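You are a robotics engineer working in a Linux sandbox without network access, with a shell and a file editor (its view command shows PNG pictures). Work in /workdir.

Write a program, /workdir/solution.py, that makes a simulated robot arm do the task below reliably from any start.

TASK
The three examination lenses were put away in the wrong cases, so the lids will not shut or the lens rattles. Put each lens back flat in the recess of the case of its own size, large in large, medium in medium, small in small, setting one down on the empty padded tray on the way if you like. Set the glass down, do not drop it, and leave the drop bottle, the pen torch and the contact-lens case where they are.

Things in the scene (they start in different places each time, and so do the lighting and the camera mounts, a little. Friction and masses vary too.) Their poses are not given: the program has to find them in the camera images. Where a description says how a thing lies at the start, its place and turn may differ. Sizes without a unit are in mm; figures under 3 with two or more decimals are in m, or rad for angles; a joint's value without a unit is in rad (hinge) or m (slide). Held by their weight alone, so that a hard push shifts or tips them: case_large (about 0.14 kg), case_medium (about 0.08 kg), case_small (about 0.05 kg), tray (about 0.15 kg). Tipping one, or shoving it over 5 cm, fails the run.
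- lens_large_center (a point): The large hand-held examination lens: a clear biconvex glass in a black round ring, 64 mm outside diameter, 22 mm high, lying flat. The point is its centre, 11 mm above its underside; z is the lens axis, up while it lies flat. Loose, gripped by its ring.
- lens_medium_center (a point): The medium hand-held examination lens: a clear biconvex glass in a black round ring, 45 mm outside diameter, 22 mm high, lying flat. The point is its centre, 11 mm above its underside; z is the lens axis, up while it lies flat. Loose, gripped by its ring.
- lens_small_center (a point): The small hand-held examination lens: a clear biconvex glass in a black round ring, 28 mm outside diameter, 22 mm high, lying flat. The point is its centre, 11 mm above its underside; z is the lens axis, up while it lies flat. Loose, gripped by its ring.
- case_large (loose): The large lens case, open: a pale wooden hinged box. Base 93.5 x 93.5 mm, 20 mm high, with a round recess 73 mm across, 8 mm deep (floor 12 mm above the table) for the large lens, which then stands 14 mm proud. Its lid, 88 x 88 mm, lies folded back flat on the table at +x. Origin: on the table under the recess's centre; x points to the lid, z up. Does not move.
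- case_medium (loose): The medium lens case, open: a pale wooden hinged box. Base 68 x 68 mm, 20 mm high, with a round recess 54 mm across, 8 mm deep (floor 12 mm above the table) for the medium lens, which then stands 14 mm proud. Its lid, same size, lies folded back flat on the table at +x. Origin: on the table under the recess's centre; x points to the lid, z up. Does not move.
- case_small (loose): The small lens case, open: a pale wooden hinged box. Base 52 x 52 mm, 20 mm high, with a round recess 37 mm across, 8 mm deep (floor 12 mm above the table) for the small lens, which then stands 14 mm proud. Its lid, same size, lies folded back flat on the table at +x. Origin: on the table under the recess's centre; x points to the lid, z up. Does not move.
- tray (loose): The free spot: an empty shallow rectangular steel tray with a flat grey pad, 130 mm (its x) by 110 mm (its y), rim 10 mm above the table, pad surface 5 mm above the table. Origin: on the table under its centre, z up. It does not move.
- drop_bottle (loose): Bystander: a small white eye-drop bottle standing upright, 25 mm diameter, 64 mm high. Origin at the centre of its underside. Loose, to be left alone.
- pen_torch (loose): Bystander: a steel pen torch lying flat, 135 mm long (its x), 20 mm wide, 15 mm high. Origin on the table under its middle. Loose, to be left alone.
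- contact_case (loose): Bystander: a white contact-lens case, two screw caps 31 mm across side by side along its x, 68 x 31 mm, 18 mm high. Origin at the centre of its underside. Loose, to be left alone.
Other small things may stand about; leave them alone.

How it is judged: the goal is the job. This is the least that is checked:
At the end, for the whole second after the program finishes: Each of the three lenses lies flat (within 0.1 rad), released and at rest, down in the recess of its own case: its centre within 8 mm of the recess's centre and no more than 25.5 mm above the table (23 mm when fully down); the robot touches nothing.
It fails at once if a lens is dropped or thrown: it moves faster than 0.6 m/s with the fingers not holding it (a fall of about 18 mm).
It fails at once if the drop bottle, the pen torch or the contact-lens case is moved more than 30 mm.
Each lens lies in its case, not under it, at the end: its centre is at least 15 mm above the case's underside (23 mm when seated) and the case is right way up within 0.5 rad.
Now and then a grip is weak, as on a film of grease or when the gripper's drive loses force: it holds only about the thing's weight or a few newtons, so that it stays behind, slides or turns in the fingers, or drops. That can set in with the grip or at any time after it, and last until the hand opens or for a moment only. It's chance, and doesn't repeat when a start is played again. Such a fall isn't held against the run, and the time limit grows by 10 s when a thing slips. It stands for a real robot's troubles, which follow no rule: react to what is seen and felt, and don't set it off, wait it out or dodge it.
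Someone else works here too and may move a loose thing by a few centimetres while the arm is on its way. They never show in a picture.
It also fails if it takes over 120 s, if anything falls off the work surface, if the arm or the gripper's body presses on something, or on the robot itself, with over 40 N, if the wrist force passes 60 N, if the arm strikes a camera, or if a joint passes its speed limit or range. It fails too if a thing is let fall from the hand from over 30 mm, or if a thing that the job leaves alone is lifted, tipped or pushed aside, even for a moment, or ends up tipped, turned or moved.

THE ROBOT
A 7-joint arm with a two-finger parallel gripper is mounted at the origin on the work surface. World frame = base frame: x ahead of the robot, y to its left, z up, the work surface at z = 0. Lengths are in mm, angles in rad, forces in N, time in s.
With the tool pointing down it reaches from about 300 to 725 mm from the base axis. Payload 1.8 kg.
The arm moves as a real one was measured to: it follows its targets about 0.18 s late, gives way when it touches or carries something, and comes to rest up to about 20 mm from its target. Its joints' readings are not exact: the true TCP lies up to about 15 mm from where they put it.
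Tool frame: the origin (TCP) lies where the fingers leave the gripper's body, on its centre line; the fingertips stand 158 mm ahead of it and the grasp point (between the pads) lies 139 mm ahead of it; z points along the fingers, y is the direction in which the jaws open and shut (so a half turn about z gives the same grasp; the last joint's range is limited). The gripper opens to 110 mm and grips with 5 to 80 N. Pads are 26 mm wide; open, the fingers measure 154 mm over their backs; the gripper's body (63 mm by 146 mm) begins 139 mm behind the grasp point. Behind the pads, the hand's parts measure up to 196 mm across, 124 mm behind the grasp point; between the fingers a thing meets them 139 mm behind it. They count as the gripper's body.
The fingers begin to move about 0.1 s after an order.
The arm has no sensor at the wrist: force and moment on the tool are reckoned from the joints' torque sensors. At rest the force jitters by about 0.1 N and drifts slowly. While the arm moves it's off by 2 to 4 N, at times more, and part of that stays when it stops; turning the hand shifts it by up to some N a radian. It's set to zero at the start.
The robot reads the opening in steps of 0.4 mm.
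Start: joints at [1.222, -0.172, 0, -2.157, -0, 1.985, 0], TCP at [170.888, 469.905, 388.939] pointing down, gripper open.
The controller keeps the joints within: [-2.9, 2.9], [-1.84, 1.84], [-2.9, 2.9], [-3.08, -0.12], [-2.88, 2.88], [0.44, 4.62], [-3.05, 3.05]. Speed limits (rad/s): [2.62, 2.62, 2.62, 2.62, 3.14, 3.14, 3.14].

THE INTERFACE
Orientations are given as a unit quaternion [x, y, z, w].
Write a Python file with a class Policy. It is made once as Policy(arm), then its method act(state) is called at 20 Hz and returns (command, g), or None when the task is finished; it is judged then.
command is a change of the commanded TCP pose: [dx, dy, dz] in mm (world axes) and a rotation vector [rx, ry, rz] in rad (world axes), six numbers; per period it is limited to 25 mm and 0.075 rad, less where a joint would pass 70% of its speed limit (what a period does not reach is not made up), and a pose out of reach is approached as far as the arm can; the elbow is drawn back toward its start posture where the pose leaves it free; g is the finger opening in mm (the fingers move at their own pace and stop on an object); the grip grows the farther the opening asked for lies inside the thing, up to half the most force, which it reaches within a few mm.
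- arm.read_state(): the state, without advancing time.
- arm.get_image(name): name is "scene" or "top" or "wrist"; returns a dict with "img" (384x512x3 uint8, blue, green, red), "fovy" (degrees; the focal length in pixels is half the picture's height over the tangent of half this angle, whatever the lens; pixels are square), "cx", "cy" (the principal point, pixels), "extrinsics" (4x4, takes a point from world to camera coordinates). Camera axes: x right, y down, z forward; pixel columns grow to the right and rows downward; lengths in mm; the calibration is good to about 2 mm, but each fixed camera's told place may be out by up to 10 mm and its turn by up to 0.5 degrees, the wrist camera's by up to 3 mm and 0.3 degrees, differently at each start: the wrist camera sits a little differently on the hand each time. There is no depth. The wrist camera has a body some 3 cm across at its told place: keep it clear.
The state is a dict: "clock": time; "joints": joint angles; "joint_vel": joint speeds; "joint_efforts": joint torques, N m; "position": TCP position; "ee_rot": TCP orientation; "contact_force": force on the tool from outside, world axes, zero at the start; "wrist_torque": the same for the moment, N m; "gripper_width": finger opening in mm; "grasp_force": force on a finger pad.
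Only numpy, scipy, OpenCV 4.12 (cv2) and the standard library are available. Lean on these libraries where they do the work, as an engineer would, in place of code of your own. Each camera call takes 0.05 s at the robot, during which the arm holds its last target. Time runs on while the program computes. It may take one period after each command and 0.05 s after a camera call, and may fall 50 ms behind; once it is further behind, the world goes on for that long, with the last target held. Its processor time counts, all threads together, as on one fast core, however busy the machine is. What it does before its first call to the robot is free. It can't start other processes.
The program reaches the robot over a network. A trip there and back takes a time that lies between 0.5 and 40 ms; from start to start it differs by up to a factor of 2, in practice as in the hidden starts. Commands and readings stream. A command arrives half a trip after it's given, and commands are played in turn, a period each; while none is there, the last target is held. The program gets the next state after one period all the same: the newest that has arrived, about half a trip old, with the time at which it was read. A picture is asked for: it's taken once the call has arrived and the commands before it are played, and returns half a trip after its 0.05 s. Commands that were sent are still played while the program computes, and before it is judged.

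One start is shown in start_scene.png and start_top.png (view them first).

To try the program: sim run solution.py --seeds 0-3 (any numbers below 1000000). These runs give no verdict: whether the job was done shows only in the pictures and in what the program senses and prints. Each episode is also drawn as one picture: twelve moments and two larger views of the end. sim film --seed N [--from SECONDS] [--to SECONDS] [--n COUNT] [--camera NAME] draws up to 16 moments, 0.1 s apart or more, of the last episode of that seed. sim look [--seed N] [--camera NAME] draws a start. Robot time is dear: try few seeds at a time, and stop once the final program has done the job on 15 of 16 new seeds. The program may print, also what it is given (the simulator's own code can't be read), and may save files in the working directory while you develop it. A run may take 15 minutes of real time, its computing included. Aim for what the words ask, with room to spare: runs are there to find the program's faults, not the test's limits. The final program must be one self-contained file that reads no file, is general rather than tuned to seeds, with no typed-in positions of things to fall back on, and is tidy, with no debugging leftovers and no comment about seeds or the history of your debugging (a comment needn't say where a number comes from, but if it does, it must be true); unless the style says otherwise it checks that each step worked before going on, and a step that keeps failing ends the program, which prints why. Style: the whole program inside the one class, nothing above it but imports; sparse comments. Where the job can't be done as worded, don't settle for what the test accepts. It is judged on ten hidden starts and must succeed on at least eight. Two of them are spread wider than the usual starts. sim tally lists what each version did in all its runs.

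View /workdir/start_scene.png

View /workdir/start_top.png

```bash
cd /workdir; ls -la; sim --help; sim run --help; sim look --help; sim film --help; nproc; python3 -V
```

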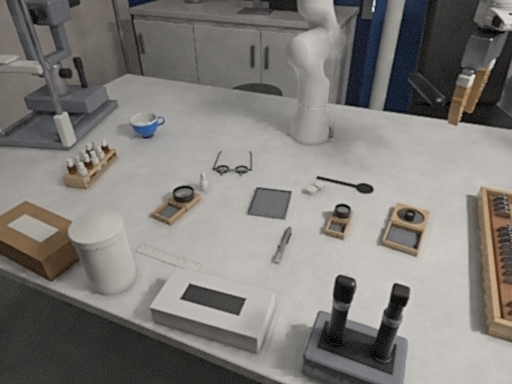

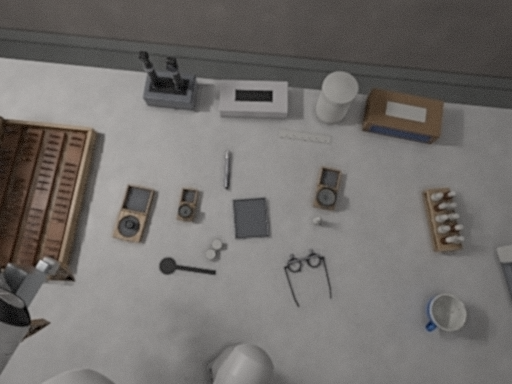

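```text
total 544
drwxr-xr-x  3 agent agent   4096 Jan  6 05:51 .
drwxr-xr-x 23 root  root    4096 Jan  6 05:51 ..
drwxr-xr-x  2 agent agent   4096 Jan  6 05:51 pics
-rw-r--r--  1 agent agent 282881 Jan  1  1970 start_scene.png
-rw-r--r--  1 agent agent 257048 Jan  1  1970 start_top.png
usage: sim [-h] {run,look,film,tally} ...

positional arguments:
  {run,look,film,tally}

options:
  -h, --help            show this help message and exit
usage: sim run [-h] [--seeds SEEDS] [--film] program

positional arguments:
  program

options:
  -h, --help     show this help message and exit
  --seeds SEEDS
  --film
usage: sim look [-h] [--seed SEED] [--camera CAMERA]

options:
  -h, --help       show this help message and exit
  --seed SEED
  --camera CAMERA
usage: sim film [-h] [--seed SEED] [--from START] [--to STOP] [--n N]
                [--camera CAMERA]

options:
  -h, --help       show this help message and exit
  --seed SEED
  --from START
  --to STOP
  --n N
  --camera CAMERA
4
Python 3.13.15
```

```bash
cd /workdir; for s in 0 1 2 3; do sim look --seed $s --camera top; done; sim look --seed 0 --camera wrist; sim look --seed 1; ls pics; python3 -c "import cv2,scipy,numpy;print(cv2.__version__,scipy.__version__,numpy.__version__)"; sim tally
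```

```text
picture: /workdir/pics/look_1.png
picture: /workdir/pics/look_2.png
picture: /workdir/pics/look_3.png
picture: /workdir/pics/look_4.png
picture: /workdir/pics/look_5.png
picture: /workdir/pics/look_6.png
look_1.png
look_2.png
look_3.png
look_4.png
look_5.png
look_6.png
4.12.0 1.16.1 2.3.5
no runs yet
```

```bash
cd /workdir; python3 -c "
import cv2,numpy as np
I=[cv2.imread(f'pics/look_{i}.png') for i in range(1,7)]
print([i.shape for i in I])
cv2.imwrite('m.png',np.vstack([np.hstack(I[:3]),np.hstack(I[3:])]))"
```

View /workdir/m.png

```text
[(384, 512, 3), (384, 512, 3), (384, 512, 3), (384, 512, 3), (384, 512, 3), (384, 512, 3)]
```

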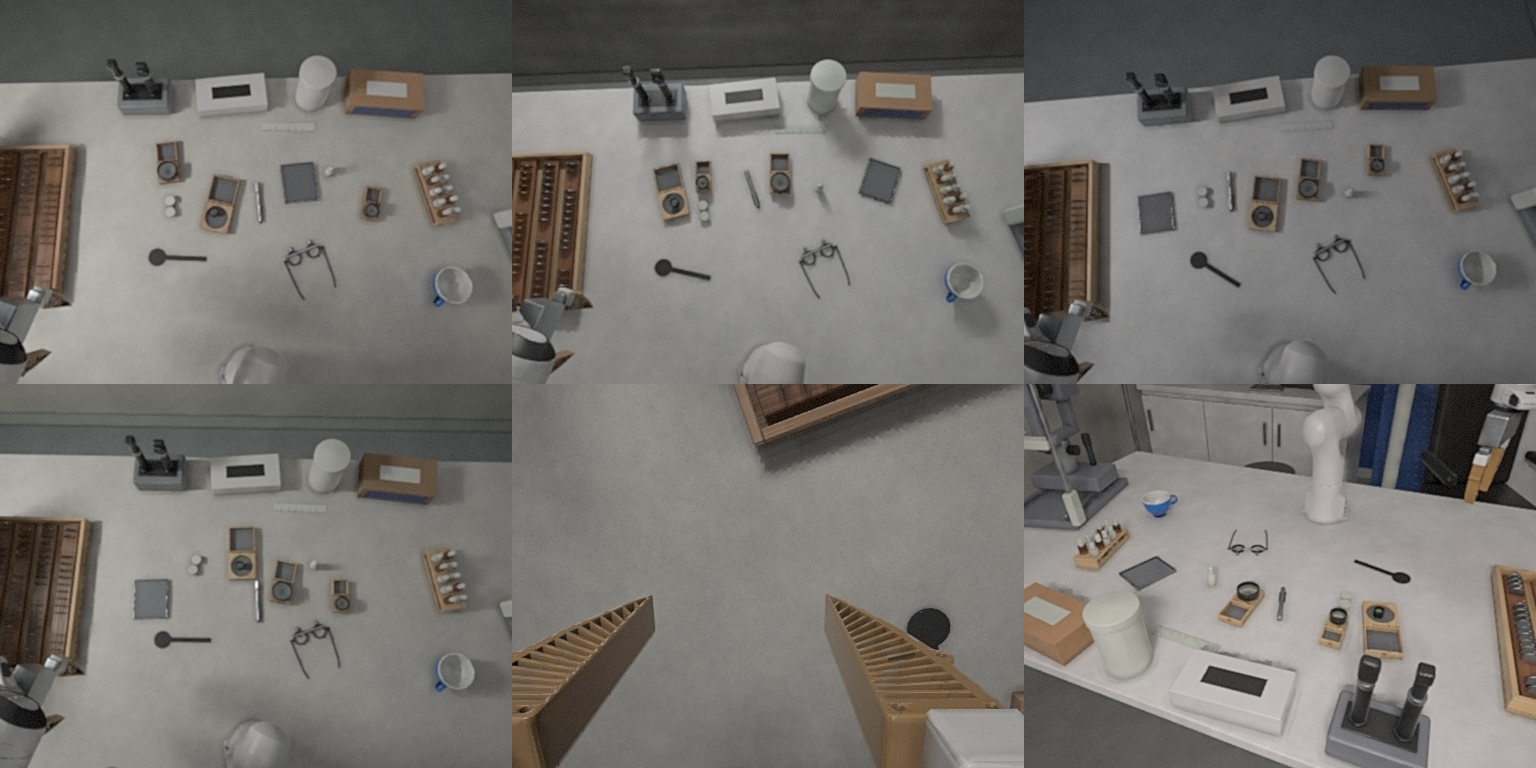

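```bash
mkdir -p /workdir/dev /workdir/data; cd /workdir; cat > dev/probe0.py <<'E'
import numpy as np, cv2, pickle, time
from scipy.spatial.transform import Rotation as R
class Policy:
    def __init__(s, arm):
        s.arm=arm; s.g=s.run(); s.log=[]; s.imgs=[]; s.w=110
    def act(s, st):
        s.st=st; s.log.append((st, getattr(s,'p',None)))
        try: return next(s.g)
        except StopIteration:
            pickle.dump((s.log,s.imgs),open('data/probe0_%d.pkl'%time.time(),'wb')); return None
    def snap(s,n):
        im=s.arm.get_image(n); im['st']=s.arm.read_state(); im['name']=n; im['cmd']=s.p.copy(); s.imgs.append(im); return im
    def go(s,p,r,v=250):
        p=np.array(p,float); d=p-s.p; rv=(r*s.r.inv()).as_rotvec()
        n=int(max(np.linalg.norm(d)/v*1.5,np.linalg.norm(rv)/0.9*1.5,0.3)*20)
        u=np.linspace(0,1,n+1); u=3*u*u-2*u**3
        for k in np.diff(u):
            s.p=s.p+d*k
            yield np.r_[d*k,rv*k], s.w
        s.r=r
    def wait(s,t):
        for i in range(int(t*20)): yield np.zeros(6), s.w
    def run(s):
        s.p=np.array(s.st['position'],float); s.r=R.from_quat(s.st['ee_rot'])
        print(s.st); print(s.r.as_matrix())
        for n in ['top','scene','wrist']:
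            im=s.snap(n); print(n,im['fovy'],im['cx'],im['cy'],np.linalg.inv(im['extrinsics']).round(3), im.keys())
        T=np.eye(4);T[:3,:3]=s.r.as_matrix();T[:3,3]=s.p
        print('cam in tool',(np.linalg.inv(T)@np.linalg.inv(im['extrinsics'])).round(4))
        r0=s.r
        yaw0=np.arctan2(r0.as_matrix()[1,0],r0.as_matrix()[0,0]); print(yaw0)
        def rot(y): return R.from_euler('z',y)*R.from_euler('x',np.pi)
        for p,y in [([480,250,330],yaw0-1.222),([480,100,330],yaw0-1.222),([480,-50,330],yaw0-1.222),([480,-200,330],yaw0-1.222),([480,-200,260],yaw0-1.222),([480,0,260],yaw0-1.222),([480,200,260],yaw0-1.222)]:
            yield from s.go(p,rot(y)); yield from s.wait(1.0)
            s.snap('wrist'); s.snap('top'); s.snap('scene')
            print(s.st['clock'],p,np.round(s.st['position'],1),np.round((R.from_quat(s.st['ee_rot'])*s.r.inv()).as_rotvec(),4),np.round(s.st['joints'],2),np.round(s.st['contact_force'],1))
        for w in (80,60,45,28,0):
            s.w=w; yield from s.wait(1.0); s.snap('wrist'); print(s.st['gripper_width'],s.st['grasp_force'])
E
sim run dev/probe0.py --seeds 0; ls data pics
```

```text
seed 0: ran (23.08 s)
  peaks (forces smoothed over 0.04 s; joint_speed as a share of its limit): {'wrist_N': 2.04, 'joint_speed': 0.18}
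  printed:
    {'clock': 0.0, 'joints': array([ 1.22199720e+00, -1.62284669e-01,  5.10939335e-06, -2.15643716e+00,
            1.68984536e-06,  1.98544517e+00,  4.91398125e-06]), 'joint_vel': array([-2.02895133e-03, -5.57422944e-04, -1.99516962e-03, -8.85926104e-05,
            7.82001884e-04,  3.18333851e-03,  2.00838323e-04]), 'joint_efforts': array([-1.35210264e-02, -2.86857512e+01, -1.82012527e-01,  2.59094729e+01,
            7.49372610e-01,  2.82716135e+00, -3.11674359e-02]), 'position': array([171.11736372, 470.53974605, 384.379391  ]), 'ee_rot': array([ 0.81906794,  0.57368001, -0.00356616,  0.00249735]), 'contact_force': array([0., 0., 0.]), 'wrist_torque': array([-0.00440378, -0.00284853, -0.00662398]), 'grasp_force': 0.0, 'gripper_width': 110.376}
    [[ 3.41757063e-01  9.39783619e-01 -2.97649725e-03]
     [ 9.39747995e-01 -3.41770024e-01 -8.18266921e-03]
     [-8.70721602e-03 -6.72329330e-07 -9.99962091e-01]]
    top 55.259238917922346 253.64086465797746 194.413558705124 [[-2.700000e-02 -9.750000e-01  2.190000e-01  2.756940e+02]
     [-1.000000e+00  2.700000e-02 -3.000000e-03 -1.361900e+01]
     [-3.000000e-03 -2.190000e-01 -9.760000e-01  1.167264e+03]
     [ 0.000000e+00  0.000000e+00  0.000000e+00  1.000000e+00]] dict_keys(['img', 'fovy', 'cx', 'cy', 'extrinsics', 'st', 'name', 'cmd'])
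    scene 54.09662974914127 254.21875447546137 196.31068801927978 [[-3.920000e-01  5.650000e-01 -7.260000e-01  1.285676e+03]
     [ 9.200000e-01  2.500000e-01 -3.020000e-01  3.226900e+02]
     [ 1.100000e-02 -7.860000e-01 -6.180000e-01  7.086590e+02]
     [ 0.000000e+00  0.000000e+00  0.000000e+00  1.000000e+00]] dict_keys(['img', 'fovy', 'cx', 'cy', 'extrinsics', 'st', 'name', 'cmd'])
    wrist 55.82822626423474 255.77654355605452 186.49636318745107 [[ 9.39000e-01 -3.32000e-01 -8.80000e-02  2.17990e+02]
     [-3.43000e-01 -9.07000e-01 -2.44000e-01  5.43510e+02]
     [ 1.00000e-03  2.59000e-01 -9.66000e-01  4.47061e+02]
     [ 0.00000e+00  0.00000e+00  0.00000e+00  1.00000e+00]] dict_keys(['img', 'fovy', 'cx', 'cy', 'extrinsics', 'st', 'name', 'cmd'])
    cam in tool [[-1.40000e-03 -9.68100e-01 -2.50600e-01  8.40466e+01]
     [ 1.00000e+00 -1.60000e-03  3.00000e-04  1.91111e+01]
     [-7.00000e-04 -2.50600e-01  9.68100e-01 -6.34158e+01]
     [ 0.00000e+00  0.00000e+00  0.00000e+00  1.00000e+00]]
    1.2219966406414766
    3.5 [480, 250, 330] [476.4 245.1 328.2] [-0.0178 -0.0001  0.0213] [ 0.67 -0.01 -0.19 -2.13 -0.02  2.11  0.47] [ 6.4 -5.9 -1. ]
    5.6 [480, 100, 330] [483.7 101.  328.8] [-0.0089  0.0153 -0.0131] [ 0.4  -0.13 -0.19 -2.27 -0.04  2.12  0.25] [ 5.  -6.6 -1.2]
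    7.7083 [480, -50, 330] [484.  -50.3 328.9] [-0.0057  0.0172 -0.013 ] [ 0.12 -0.16 -0.21 -2.29 -0.05  2.12 -0.05] [ 7.  -4.7 -1.6]
    9.8083 [480, -200, 330] [ 476.  -198.9  327.9] [-0.0093  0.0073 -0.0087] [-0.17 -0.07 -0.22 -2.21 -0.03  2.13 -0.36] [ 5.3 -7.6  0. ]
    11.4167 [480, -200, 260] [ 479.8 -200.3  254. ] [-0.0067  0.0194 -0.009 ] [-0.25  0.04 -0.14 -2.27 -0.01  2.3  -0.38] [ 4.6 -5.9 -1. ]
    13.8167 [480, 0, 260] [484.8  -2.9 256.8] [-0.0057  0.018   0.0182] [-0.09 -0.06  0.08 -2.39 -0.    2.31 -0.02] [ 4.8 -6.8 -0.5]
    16.225 [480, 200, 260] [476.7 197.  258. ] [ 0.0036 -0.0021  0.0126] [ 0.22  0.02  0.17 -2.29 -0.    2.32  0.38] [ 6.3 -4.9 -1.4]
    80.136 0.0
    60.102000000000004 0.0
    44.982 0.0
    27.972 0.0
    0.378 0.0
seed 0 drawn, picture: /workdir/pics/film_1_0.png
1 run
data:
probe0_1799214804.pkl

pics:
film_1_0.png
look_1.png
look_2.png
look_3.png
look_4.png
look_5.png
look_6.png
```

```bash
cd /workdir; cat > dev/util.py <<'E'
import cv2,numpy as np,pickle,glob
def mont(I,n=3,f='m.png',s=1):
    I=[cv2.resize(i,None,fx=s,fy=s,interpolation=cv2.INTER_CUBIC) for i in I]
    h=max(i.shape[0] for i in I);w=max(i.shape[1] for i in I)
    I=[cv2.copyMakeBorder(i if i.ndim==3 else cv2.cvtColor(i,cv2.COLOR_GRAY2BGR),0,h-i.shape[0],0,w-i.shape[1],0) for i in I]
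    while len(I)%n: I.append(np.zeros_like(I[0]))
    cv2.imwrite('/workdir/'+f,np.vstack([np.hstack(I[k:k+n]) for k in range(0,len(I),n)]))
E
python3 -c "
import sys;sys.path.insert(0,'dev')
from util import *
log,imgs=pickle.load(open(glob.glob('data/probe0*')[0],'rb'))
W=[i['img'] for i in imgs if i['name']=='wrist'][1:]
mont(W,3)
"
```

View /workdir/m.png

View /workdir/pics/film_1_0.png

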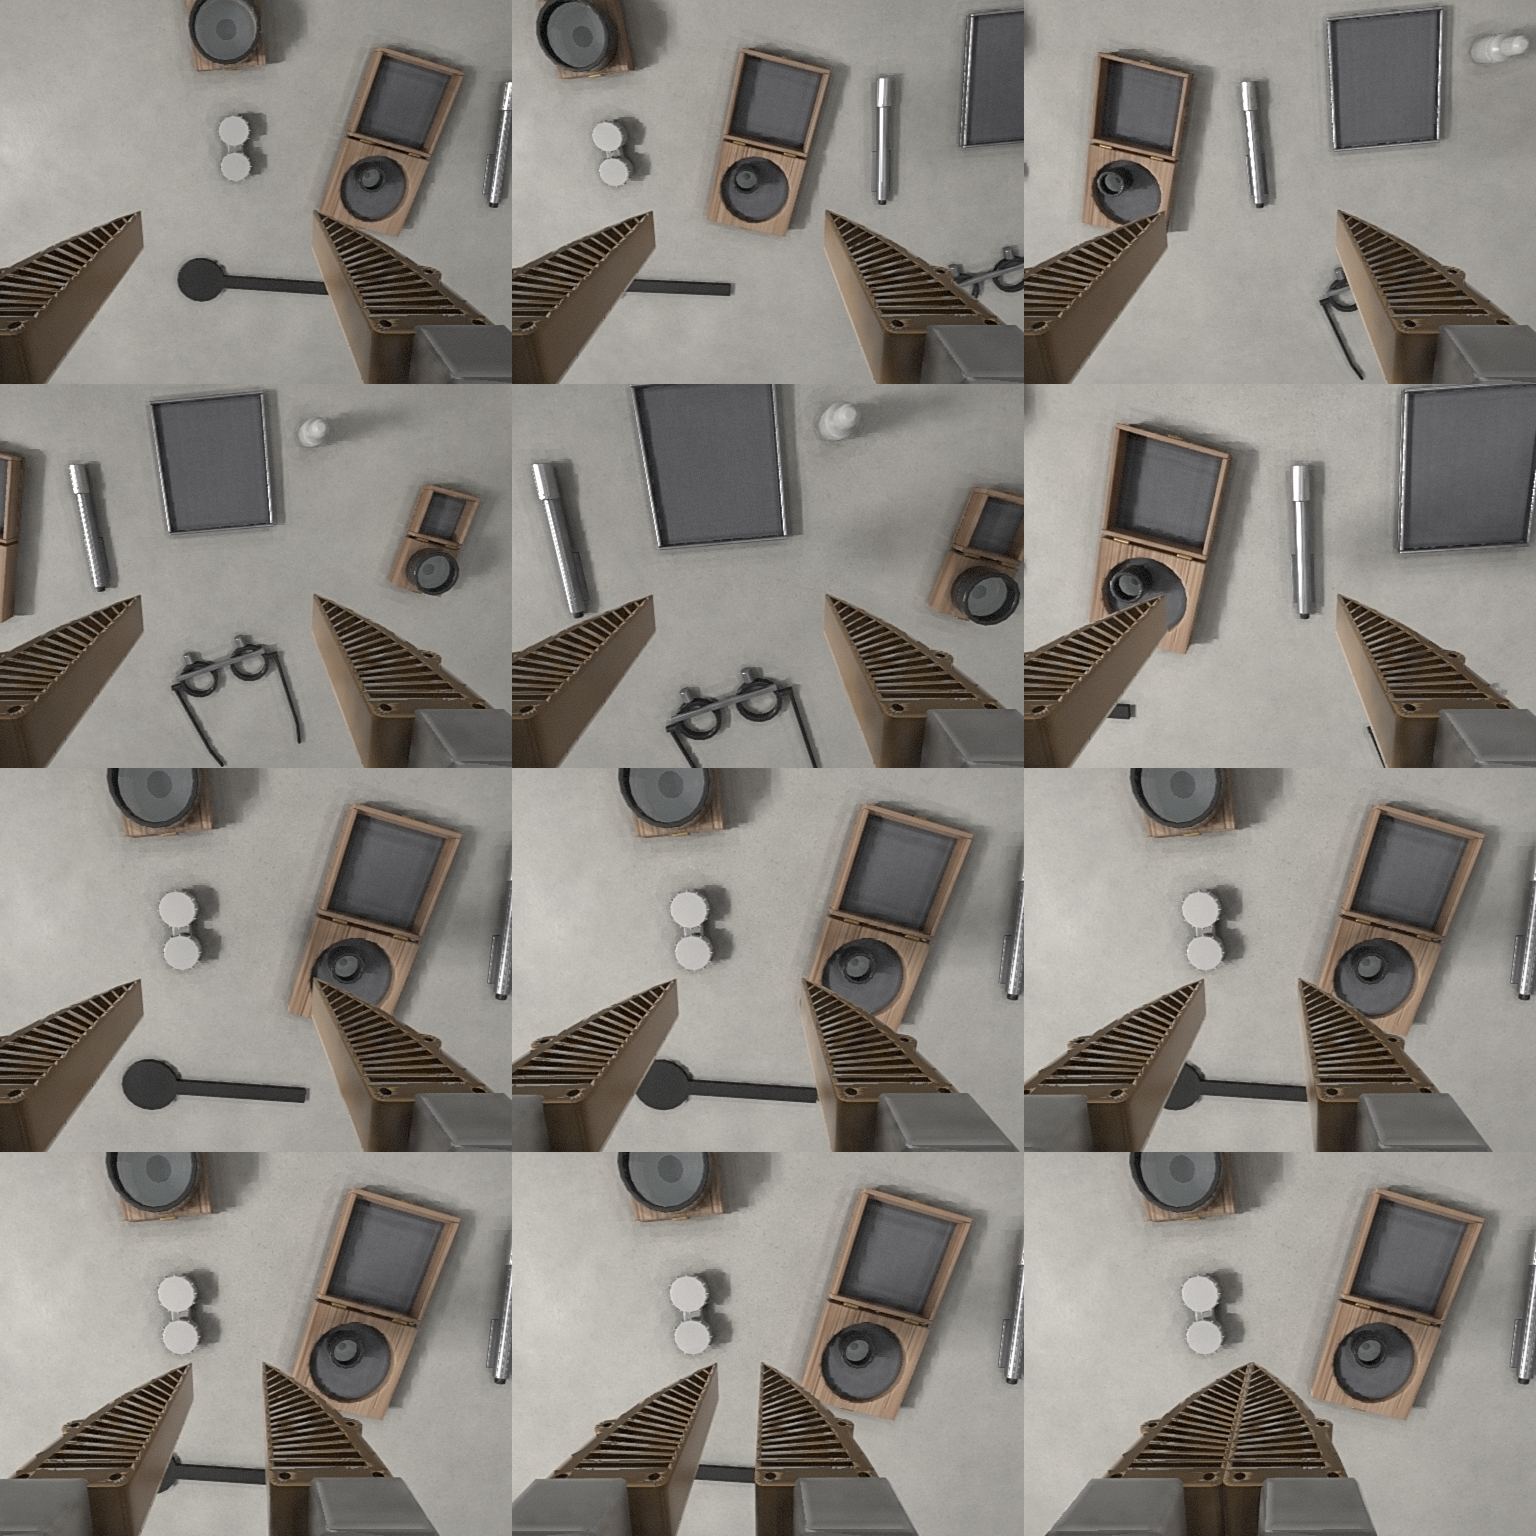

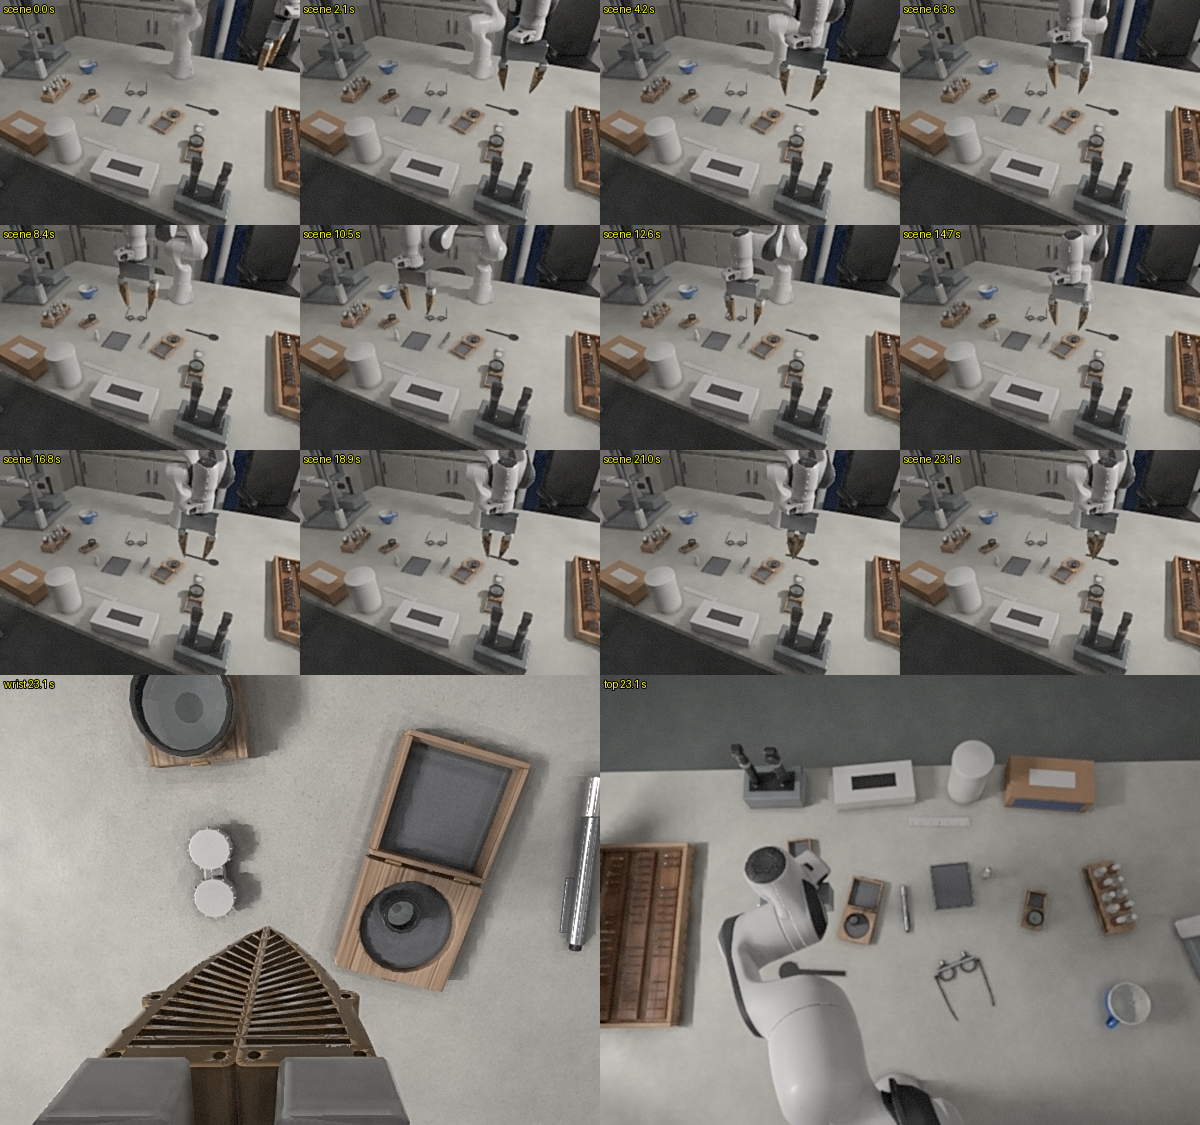

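```bash
cd /workdir; python3 -c "
import sys;sys.path.insert(0,'dev')
from util import *
from scipy.spatial.transform import Rotation as R
log,imgs=pickle.load(open(glob.glob('data/probe0*')[0],'rb'))
W=[i for i in imgs if i['name']=='wrist']
for im in W:
    st=im['st'];T=np.eye(4);T[:3,:3]=R.from_quat(st['ee_rot']).as_matrix();T[:3,3]=st['position']
    C=np.linalg.inv(T)@np.linalg.inv(im['extrinsics']);print(C[:3,3].round(2),R.from_matrix(C[:3,:3]).as_rotvec().round(4))
W=[i['img'] for i in W][1:]
T=[i['img'] for i in imgs if i['name']=='top']
mont([W[11][20:280,250:490],W[4][80:260,360:512],W[1][0:120,0:150],W[5][30:290,60:260]],2,s=3)
mont([T[0][120:260,130:400]],1,'m2.png',s=5)
import importlib
print(importlib.util.find_spec('matplotlib'))
for st,p in log[60:125]: print(round(st['clock'],3),np.round(st['position']-p,1),st['position'].round(1),st['contact_force'].round(1))
"
```

View /workdir/m.png

View /workdir/m2.png

```text
[ 84.04  19.11 -63.42] [-0.1993 -0.1985  1.5632]
[ 84.05  19.12 -63.41] [-0.1993 -0.1985  1.5632]
[ 84.07  19.13 -63.38] [-0.1991 -0.1989  1.5631]
[ 84.07  19.13 -63.39] [-0.1989 -0.1989  1.5631]
[ 84.03  19.15 -63.37] [-0.1993 -0.1986  1.563 ]
[ 84.04  19.12 -63.42] [-0.1994 -0.1985  1.5632]
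[ 84.04  19.15 -63.41] [-0.1994 -0.1985  1.5632]
[ 84.04  19.08 -63.42] [-0.1993 -0.1986  1.5631]
[ 84.05  19.11 -63.41] [-0.1993 -0.1986  1.5632]
[ 84.04  19.11 -63.41] [-0.1993 -0.1986  1.5632]
[ 84.05  19.11 -63.42] [-0.1993 -0.1985  1.5632]
[ 84.04  19.11 -63.42] [-0.1993 -0.1985  1.5631]
[ 84.04  19.11 -63.41] [-0.1993 -0.1985  1.5632]
None
3.2 [-3.8 -4.6 -1.8] [476.2 245.4 328.2] [ 6.9 -6.  -1.5]
3.25 [-3.7 -4.7 -1.8] [476.3 245.3 328.2] [ 7.  -6.1 -1.1]
3.3 [-3.7 -4.8 -1.8] [476.3 245.2 328.2] [ 6.8 -5.9 -1.2]
3.35 [-3.6 -4.9 -1.8] [476.4 245.1 328.2] [ 6.7 -6.  -1. ]
3.4 [-3.6 -4.9 -1.8] [476.4 245.1 328.2] [ 6.6 -6.  -1. ]
3.45 [-3.6 -4.9 -1.8] [476.4 245.1 328.2] [ 6.5 -6.  -1.1]
3.5 [-3.6 -4.9 -1.8] [476.4 245.1 328.2] [ 6.4 -5.9 -1. ]
3.75 [-3.6 -3.5 -1.8] [476.4 245.1 328.2] [ 6.4 -5.9 -1.3]
3.8 [-3.6  0.3 -1.8] [476.4 245.1 328.2] [ 6.4 -5.9 -1.2]
3.85 [-3.6  6.1 -1.8] [476.4 245.  328.2] [ 6.1 -5.9 -1.1]
3.9 [-3.4 13.5 -1.8] [476.6 244.6 328.2] [ 6.  -5.5 -1.1]
3.95 [-2.8 21.7 -1.8] [477.2 243.4 328.2] [ 4.7 -4.7 -0.9]
4.0 [-1.6 30.  -1.8] [478.4 241.1 328.2] [ 4.2 -3.5 -0.3]
4.05 [ 0.2 37.9 -1.9] [480.2 237.4 328.1] [ 4.6 -2.8 -1. ]
4.1 [ 2.3 44.6 -2.2] [482.3 232.1 327.8] [ 5.3 -3.9 -0.9]
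4.15 [ 4.4 49.8 -2.9] [484.4 224.8 327.1] [ 5.8 -2.6 -0.4]
4.2 [ 6.3 53.  -3.6] [486.3 215.6 326.4] [ 5.5 -3.5 -0.6]
4.25 [ 8.  54.2 -4.3] [488.  204.6 325.7] [ 7.6 -5.2 -0.3]
4.3 [ 9.3 53.3 -4.8] [489.3 192.2 325.2] [ 6.7 -5.  -3.4]
4.35 [10.3 50.6 -5. ] [490.3 178.9 325. ] [ 4.9 -6.7 -3.6]
4.4 [10.9 46.2 -4.8] [490.9 165.2 325.2] [ 5.3 -6.2 -2.3]
4.45 [11.2 40.5 -4.5] [491.2 151.6 325.5] [ 6.6 -7.1 -1.6]
4.5 [11.  33.7 -3.9] [491.  138.8 326.1] [ 5.9 -7.6 -0.4]
4.55 [10.5 25.9 -3.3] [490.5 127.2 326.7] [ 5.7 -6.6 -1.1]
4.6 [ 9.8 17.2 -2.6] [489.8 117.2 327.4] [ 5.3 -7.1 -0.6]
4.65 [ 8.9  9.1 -2.1] [488.9 109.1 327.9] [ 4.8 -8.  -1.6]
4.7 [ 7.9  3.2 -1.6] [487.9 103.2 328.4] [ 5.4 -6.8 -0.1]
4.75 [ 6.9 -0.4 -1.2] [486.9  99.6 328.8] [ 5.6 -7.6 -1.3]
4.8 [ 6.  -2.1 -0.9] [486.   97.9 329.1] [ 5.  -6.8 -1.4]
4.85 [ 5.3 -2.3 -0.8] [485.3  97.7 329.2] [ 5.4 -6.9 -1.3]
4.9 [ 4.8 -1.7 -0.9] [484.8  98.3 329.1] [ 5.2 -6.3 -1.5]
4.95 [ 4.5 -0.7 -1.1] [484.5  99.3 328.9] [ 5.5 -5.8 -2.2]
5.0 [ 4.2  0.4 -1.2] [484.2 100.4 328.8] [ 4.7 -6.2 -2.2]
5.05 [ 3.9  1.3 -1.4] [483.9 101.3 328.6] [ 5.3 -6.2 -1.4]
5.1 [ 3.7  1.9 -1.4] [483.7 101.9 328.6] [ 5.  -6.4 -1.2]
5.15 [ 3.6  2.2 -1.5] [483.6 102.2 328.5] [ 4.9 -6.7 -1.2]
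5.2 [ 3.6  2.2 -1.5] [483.6 102.2 328.5] [ 4.7 -6.9 -1.1]
5.25 [ 3.6  2.1 -1.4] [483.6 102.1 328.6] [ 4.8 -7.1 -1.1]
5.3 [ 3.6  1.9 -1.4] [483.6 101.9 328.6] [ 5.3 -6.6 -1.2]
5.35 [ 3.7  1.6 -1.3] [483.7 101.6 328.7] [ 5.  -6.4 -1.2]
5.4 [ 3.7  1.4 -1.3] [483.7 101.4 328.7] [ 5.1 -6.4 -1.2]
5.45 [ 3.8  1.2 -1.3] [483.8 101.2 328.7] [ 5.1 -6.8 -1. ]
5.5 [ 3.8  1.1 -1.2] [483.8 101.1 328.8] [ 5.2 -6.7 -1.3]
5.55 [ 3.8  1.1 -1.2] [483.8 101.1 328.8] [ 5.3 -6.7 -1.1]
5.6 [ 3.7  1.  -1.2] [483.7 101.  328.8] [ 5.  -6.6 -1.2]
5.858 [ 3.7  2.4 -1.2] [483.7 101.  328.8] [ 5.3 -6.5 -1.3]
5.908 [ 3.7  6.2 -1.2] [483.7 101.  328.8] [ 5.3 -6.6 -1.3]
5.958 [ 3.7 12.  -1.2] [483.7 100.9 328.8] [ 5.3 -6.6 -1.2]
6.008 [ 3.8 19.2 -1.3] [483.8 100.3 328.7] [ 5.4 -5.2 -1.5]
6.058 [ 4.  27.  -1.4] [484.   98.7 328.6] [ 5.2 -4.4 -1.5]
6.108 [ 4.3 34.6 -1.8] [484.3  95.7 328.2] [ 5.  -3.2 -2.1]
6.158 [ 4.8 41.3 -2.2] [484.8  90.8 327.8] [ 5.2 -3.3 -1.6]
6.208 [ 5.4 46.7 -2.6] [485.4  84.1 327.4] [ 6.7 -5.4 -1.3]
6.258 [ 6.  50.4 -3. ] [486.   75.4 327. ] [ 5.7 -4.4 -2.3]
6.308 [ 6.6 52.3 -3.2] [486.6  64.9 326.8] [ 5.2 -3.4 -0.6]
6.358 [ 7.1 52.3 -3.3] [487.1  52.8 326.7] [ 6.2 -5.4 -0.4]
6.408 [ 7.4 50.6 -3.3] [487.4  39.5 326.7] [ 5.5 -6.1 -0.7]
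6.458 [ 7.5 47.4 -3.1] [487.5  25.7 326.9] [ 5.1 -5.1 -0.5]
6.508 [ 7.4 43.  -2.9] [487.4  11.9 327.1] [ 5.  -6.1 -0.8]
6.558 [ 7.1 37.4 -2.6] [487.1  -1.5 327.4] [ 4.5 -6.3 -1.5]
6.608 [ 6.7 30.9 -2.3] [486.7 -13.9 327.7] [ 5.3 -6.7 -1.2]
6.658 [ 6.2 23.6 -2. ] [486.2 -25.1 328. ] [ 6.2 -5.3 -0.8]
6.708 [ 5.6 15.3 -1.8] [485.6 -34.7 328.2] [ 6.7 -5.8 -1.2]
6.758 [ 5.   7.6 -1.8] [485.  -42.4 328.2] [ 3.8 -6.6 -1.2]
6.808 [ 4.5  1.9 -1.8] [484.5 -48.1 328.2] [ 3.8 -6.9 -1.6]
```

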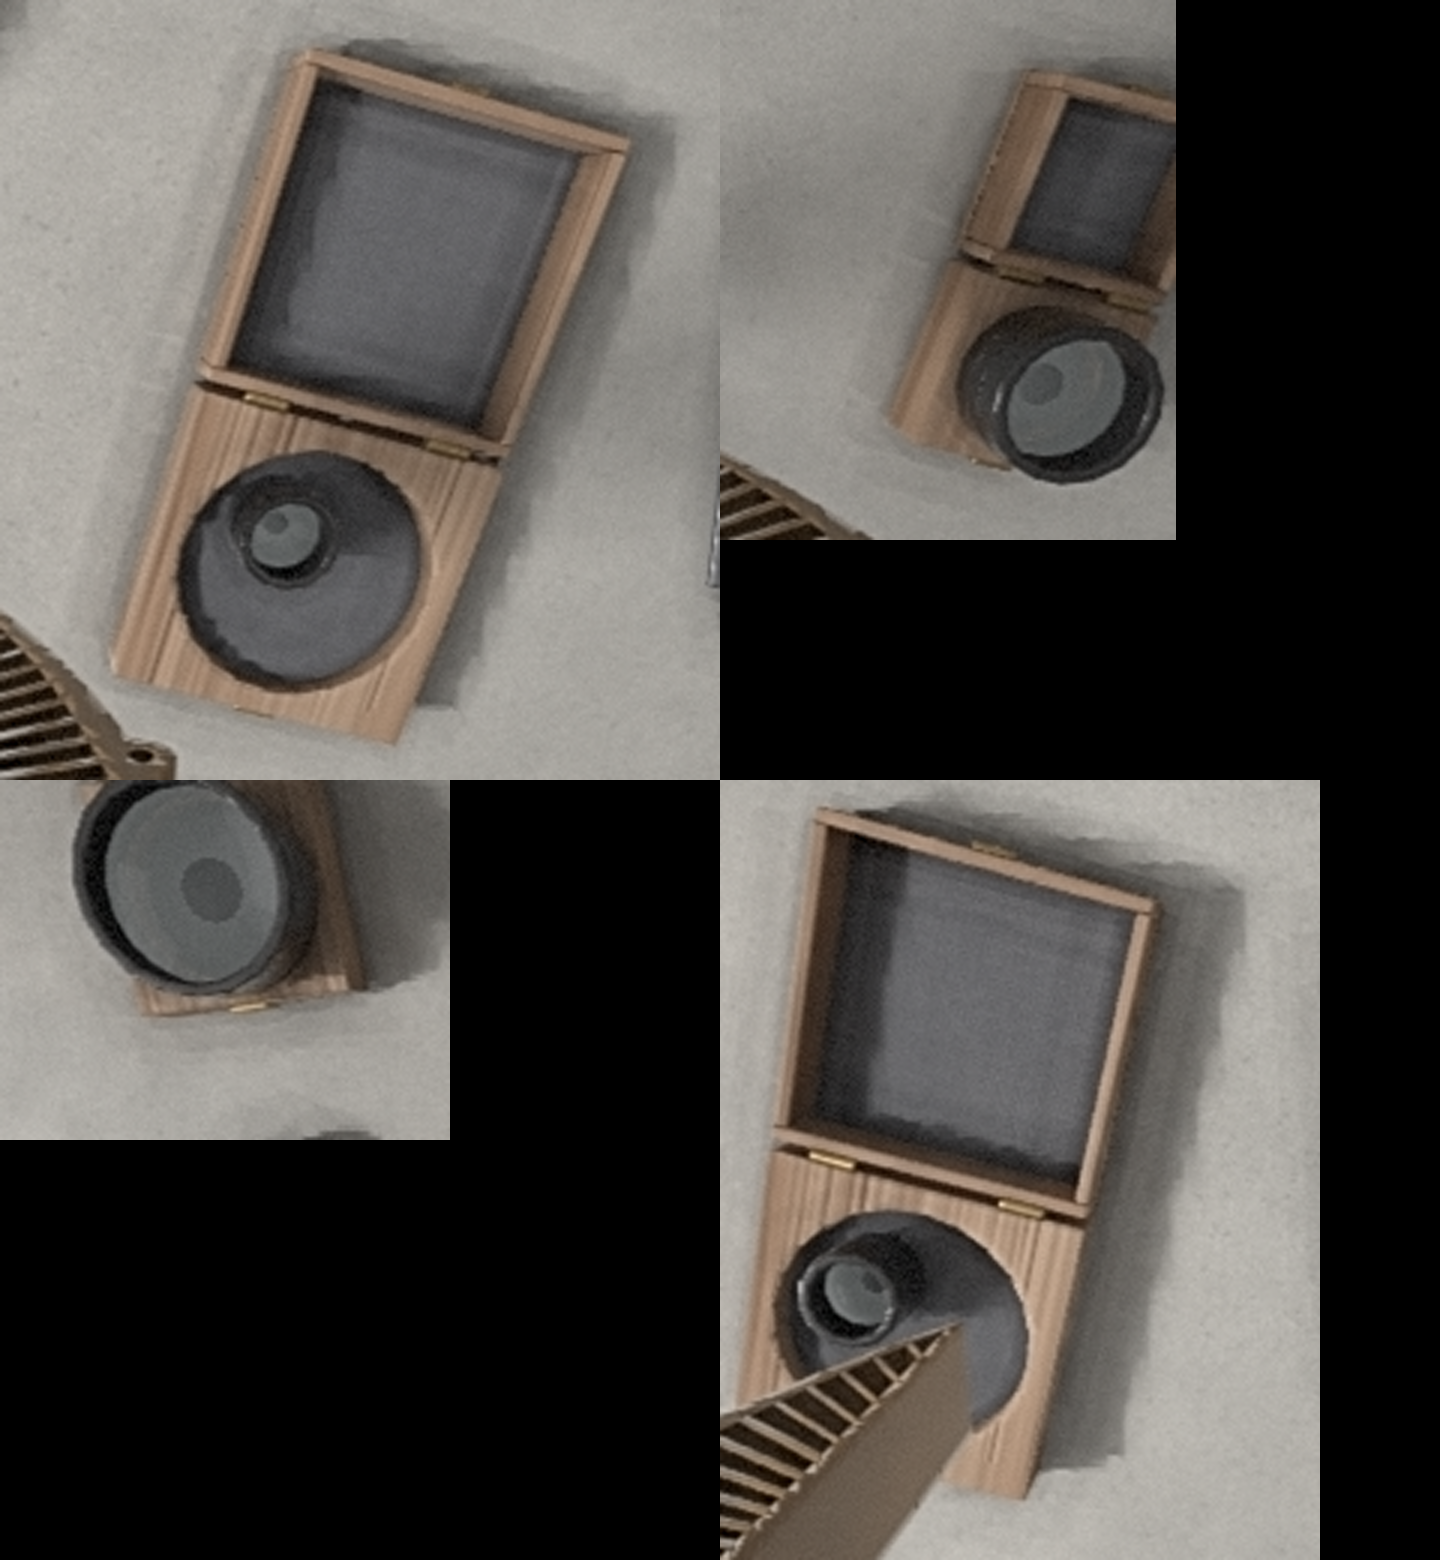

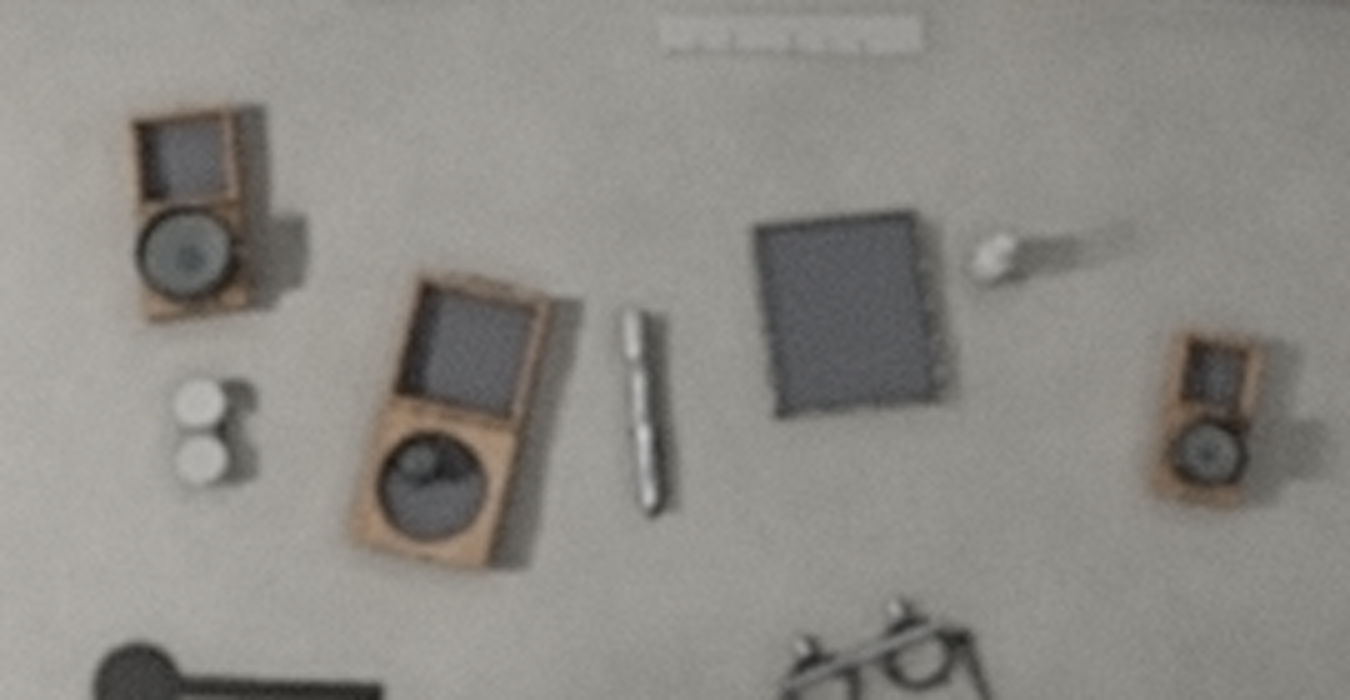

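```bash
cd /workdir; cat >> dev/util.py <<'E'
def K(im):
    f=192/np.tan(np.radians(im['fovy'])/2); return np.array([[f,0,im['cx']],[0,f,im['cy']],[0,0,1]])
def rect(im,z,x0,x1,y0,y1,s,img=None):
    A=np.array([[0,-s,x1],[-s,0,y1],[0,0,z],[0,0,1]])
    H=K(im)@im['extrinsics'][:3]@A
    return cv2.warpPerspective(im['img'] if img is None else img,H,(int((y1-y0)/s),int((x1-x0)/s)),flags=cv2.INTER_CUBIC|cv2.WARP_INVERSE_MAP)
E
python3 -c "
import sys;sys.path.insert(0,'dev')
from util import *
log,imgs=pickle.load(open(glob.glob('data/probe0*')[0],'rb'))
W=[i for i in imgs if i['name']=='wrist'][1:]
T=[i for i in imgs if i['name']=='top']
r=rect(T[0],0,100,1000,-700,700,1)
for x in range(100,1000,100): cv2.line(r,(0,1000-x),(1400,1000-x),(0,255,255),1); cv2.putText(r,str(x),(0,1000-x),0,.5,(0,0,255))
for y in range(-700,700,100): cv2.line(r,(700-y,0),(700-y,900),(0,255,255),1); cv2.putText(r,str(y),(700-y,15),0,.5,(0,0,255))
cv2.imwrite('m2.png',r)
L=[rect(W[k],20,400,660,20,200,1/2.5) for k in (0,1,2,5,6,11)]
for r in L:
  for k in range(0,650,50): r[k,::3]=(0,255,255)
  for k in range(0,450,50): r[::3,k]=(0,255,255)
mont(L,3)
i=W[11]['img'].astype(float)
mont([np.clip((i[...,2]-i[...,0])*3+40,0,255).astype('u1'),np.clip((i[...,2]-i[...,1])*6+40,0,255).astype('u1')],2,'m3.png',1.5)
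"
```

View /workdir/m.png

View /workdir/m2.png

View /workdir/m3.png

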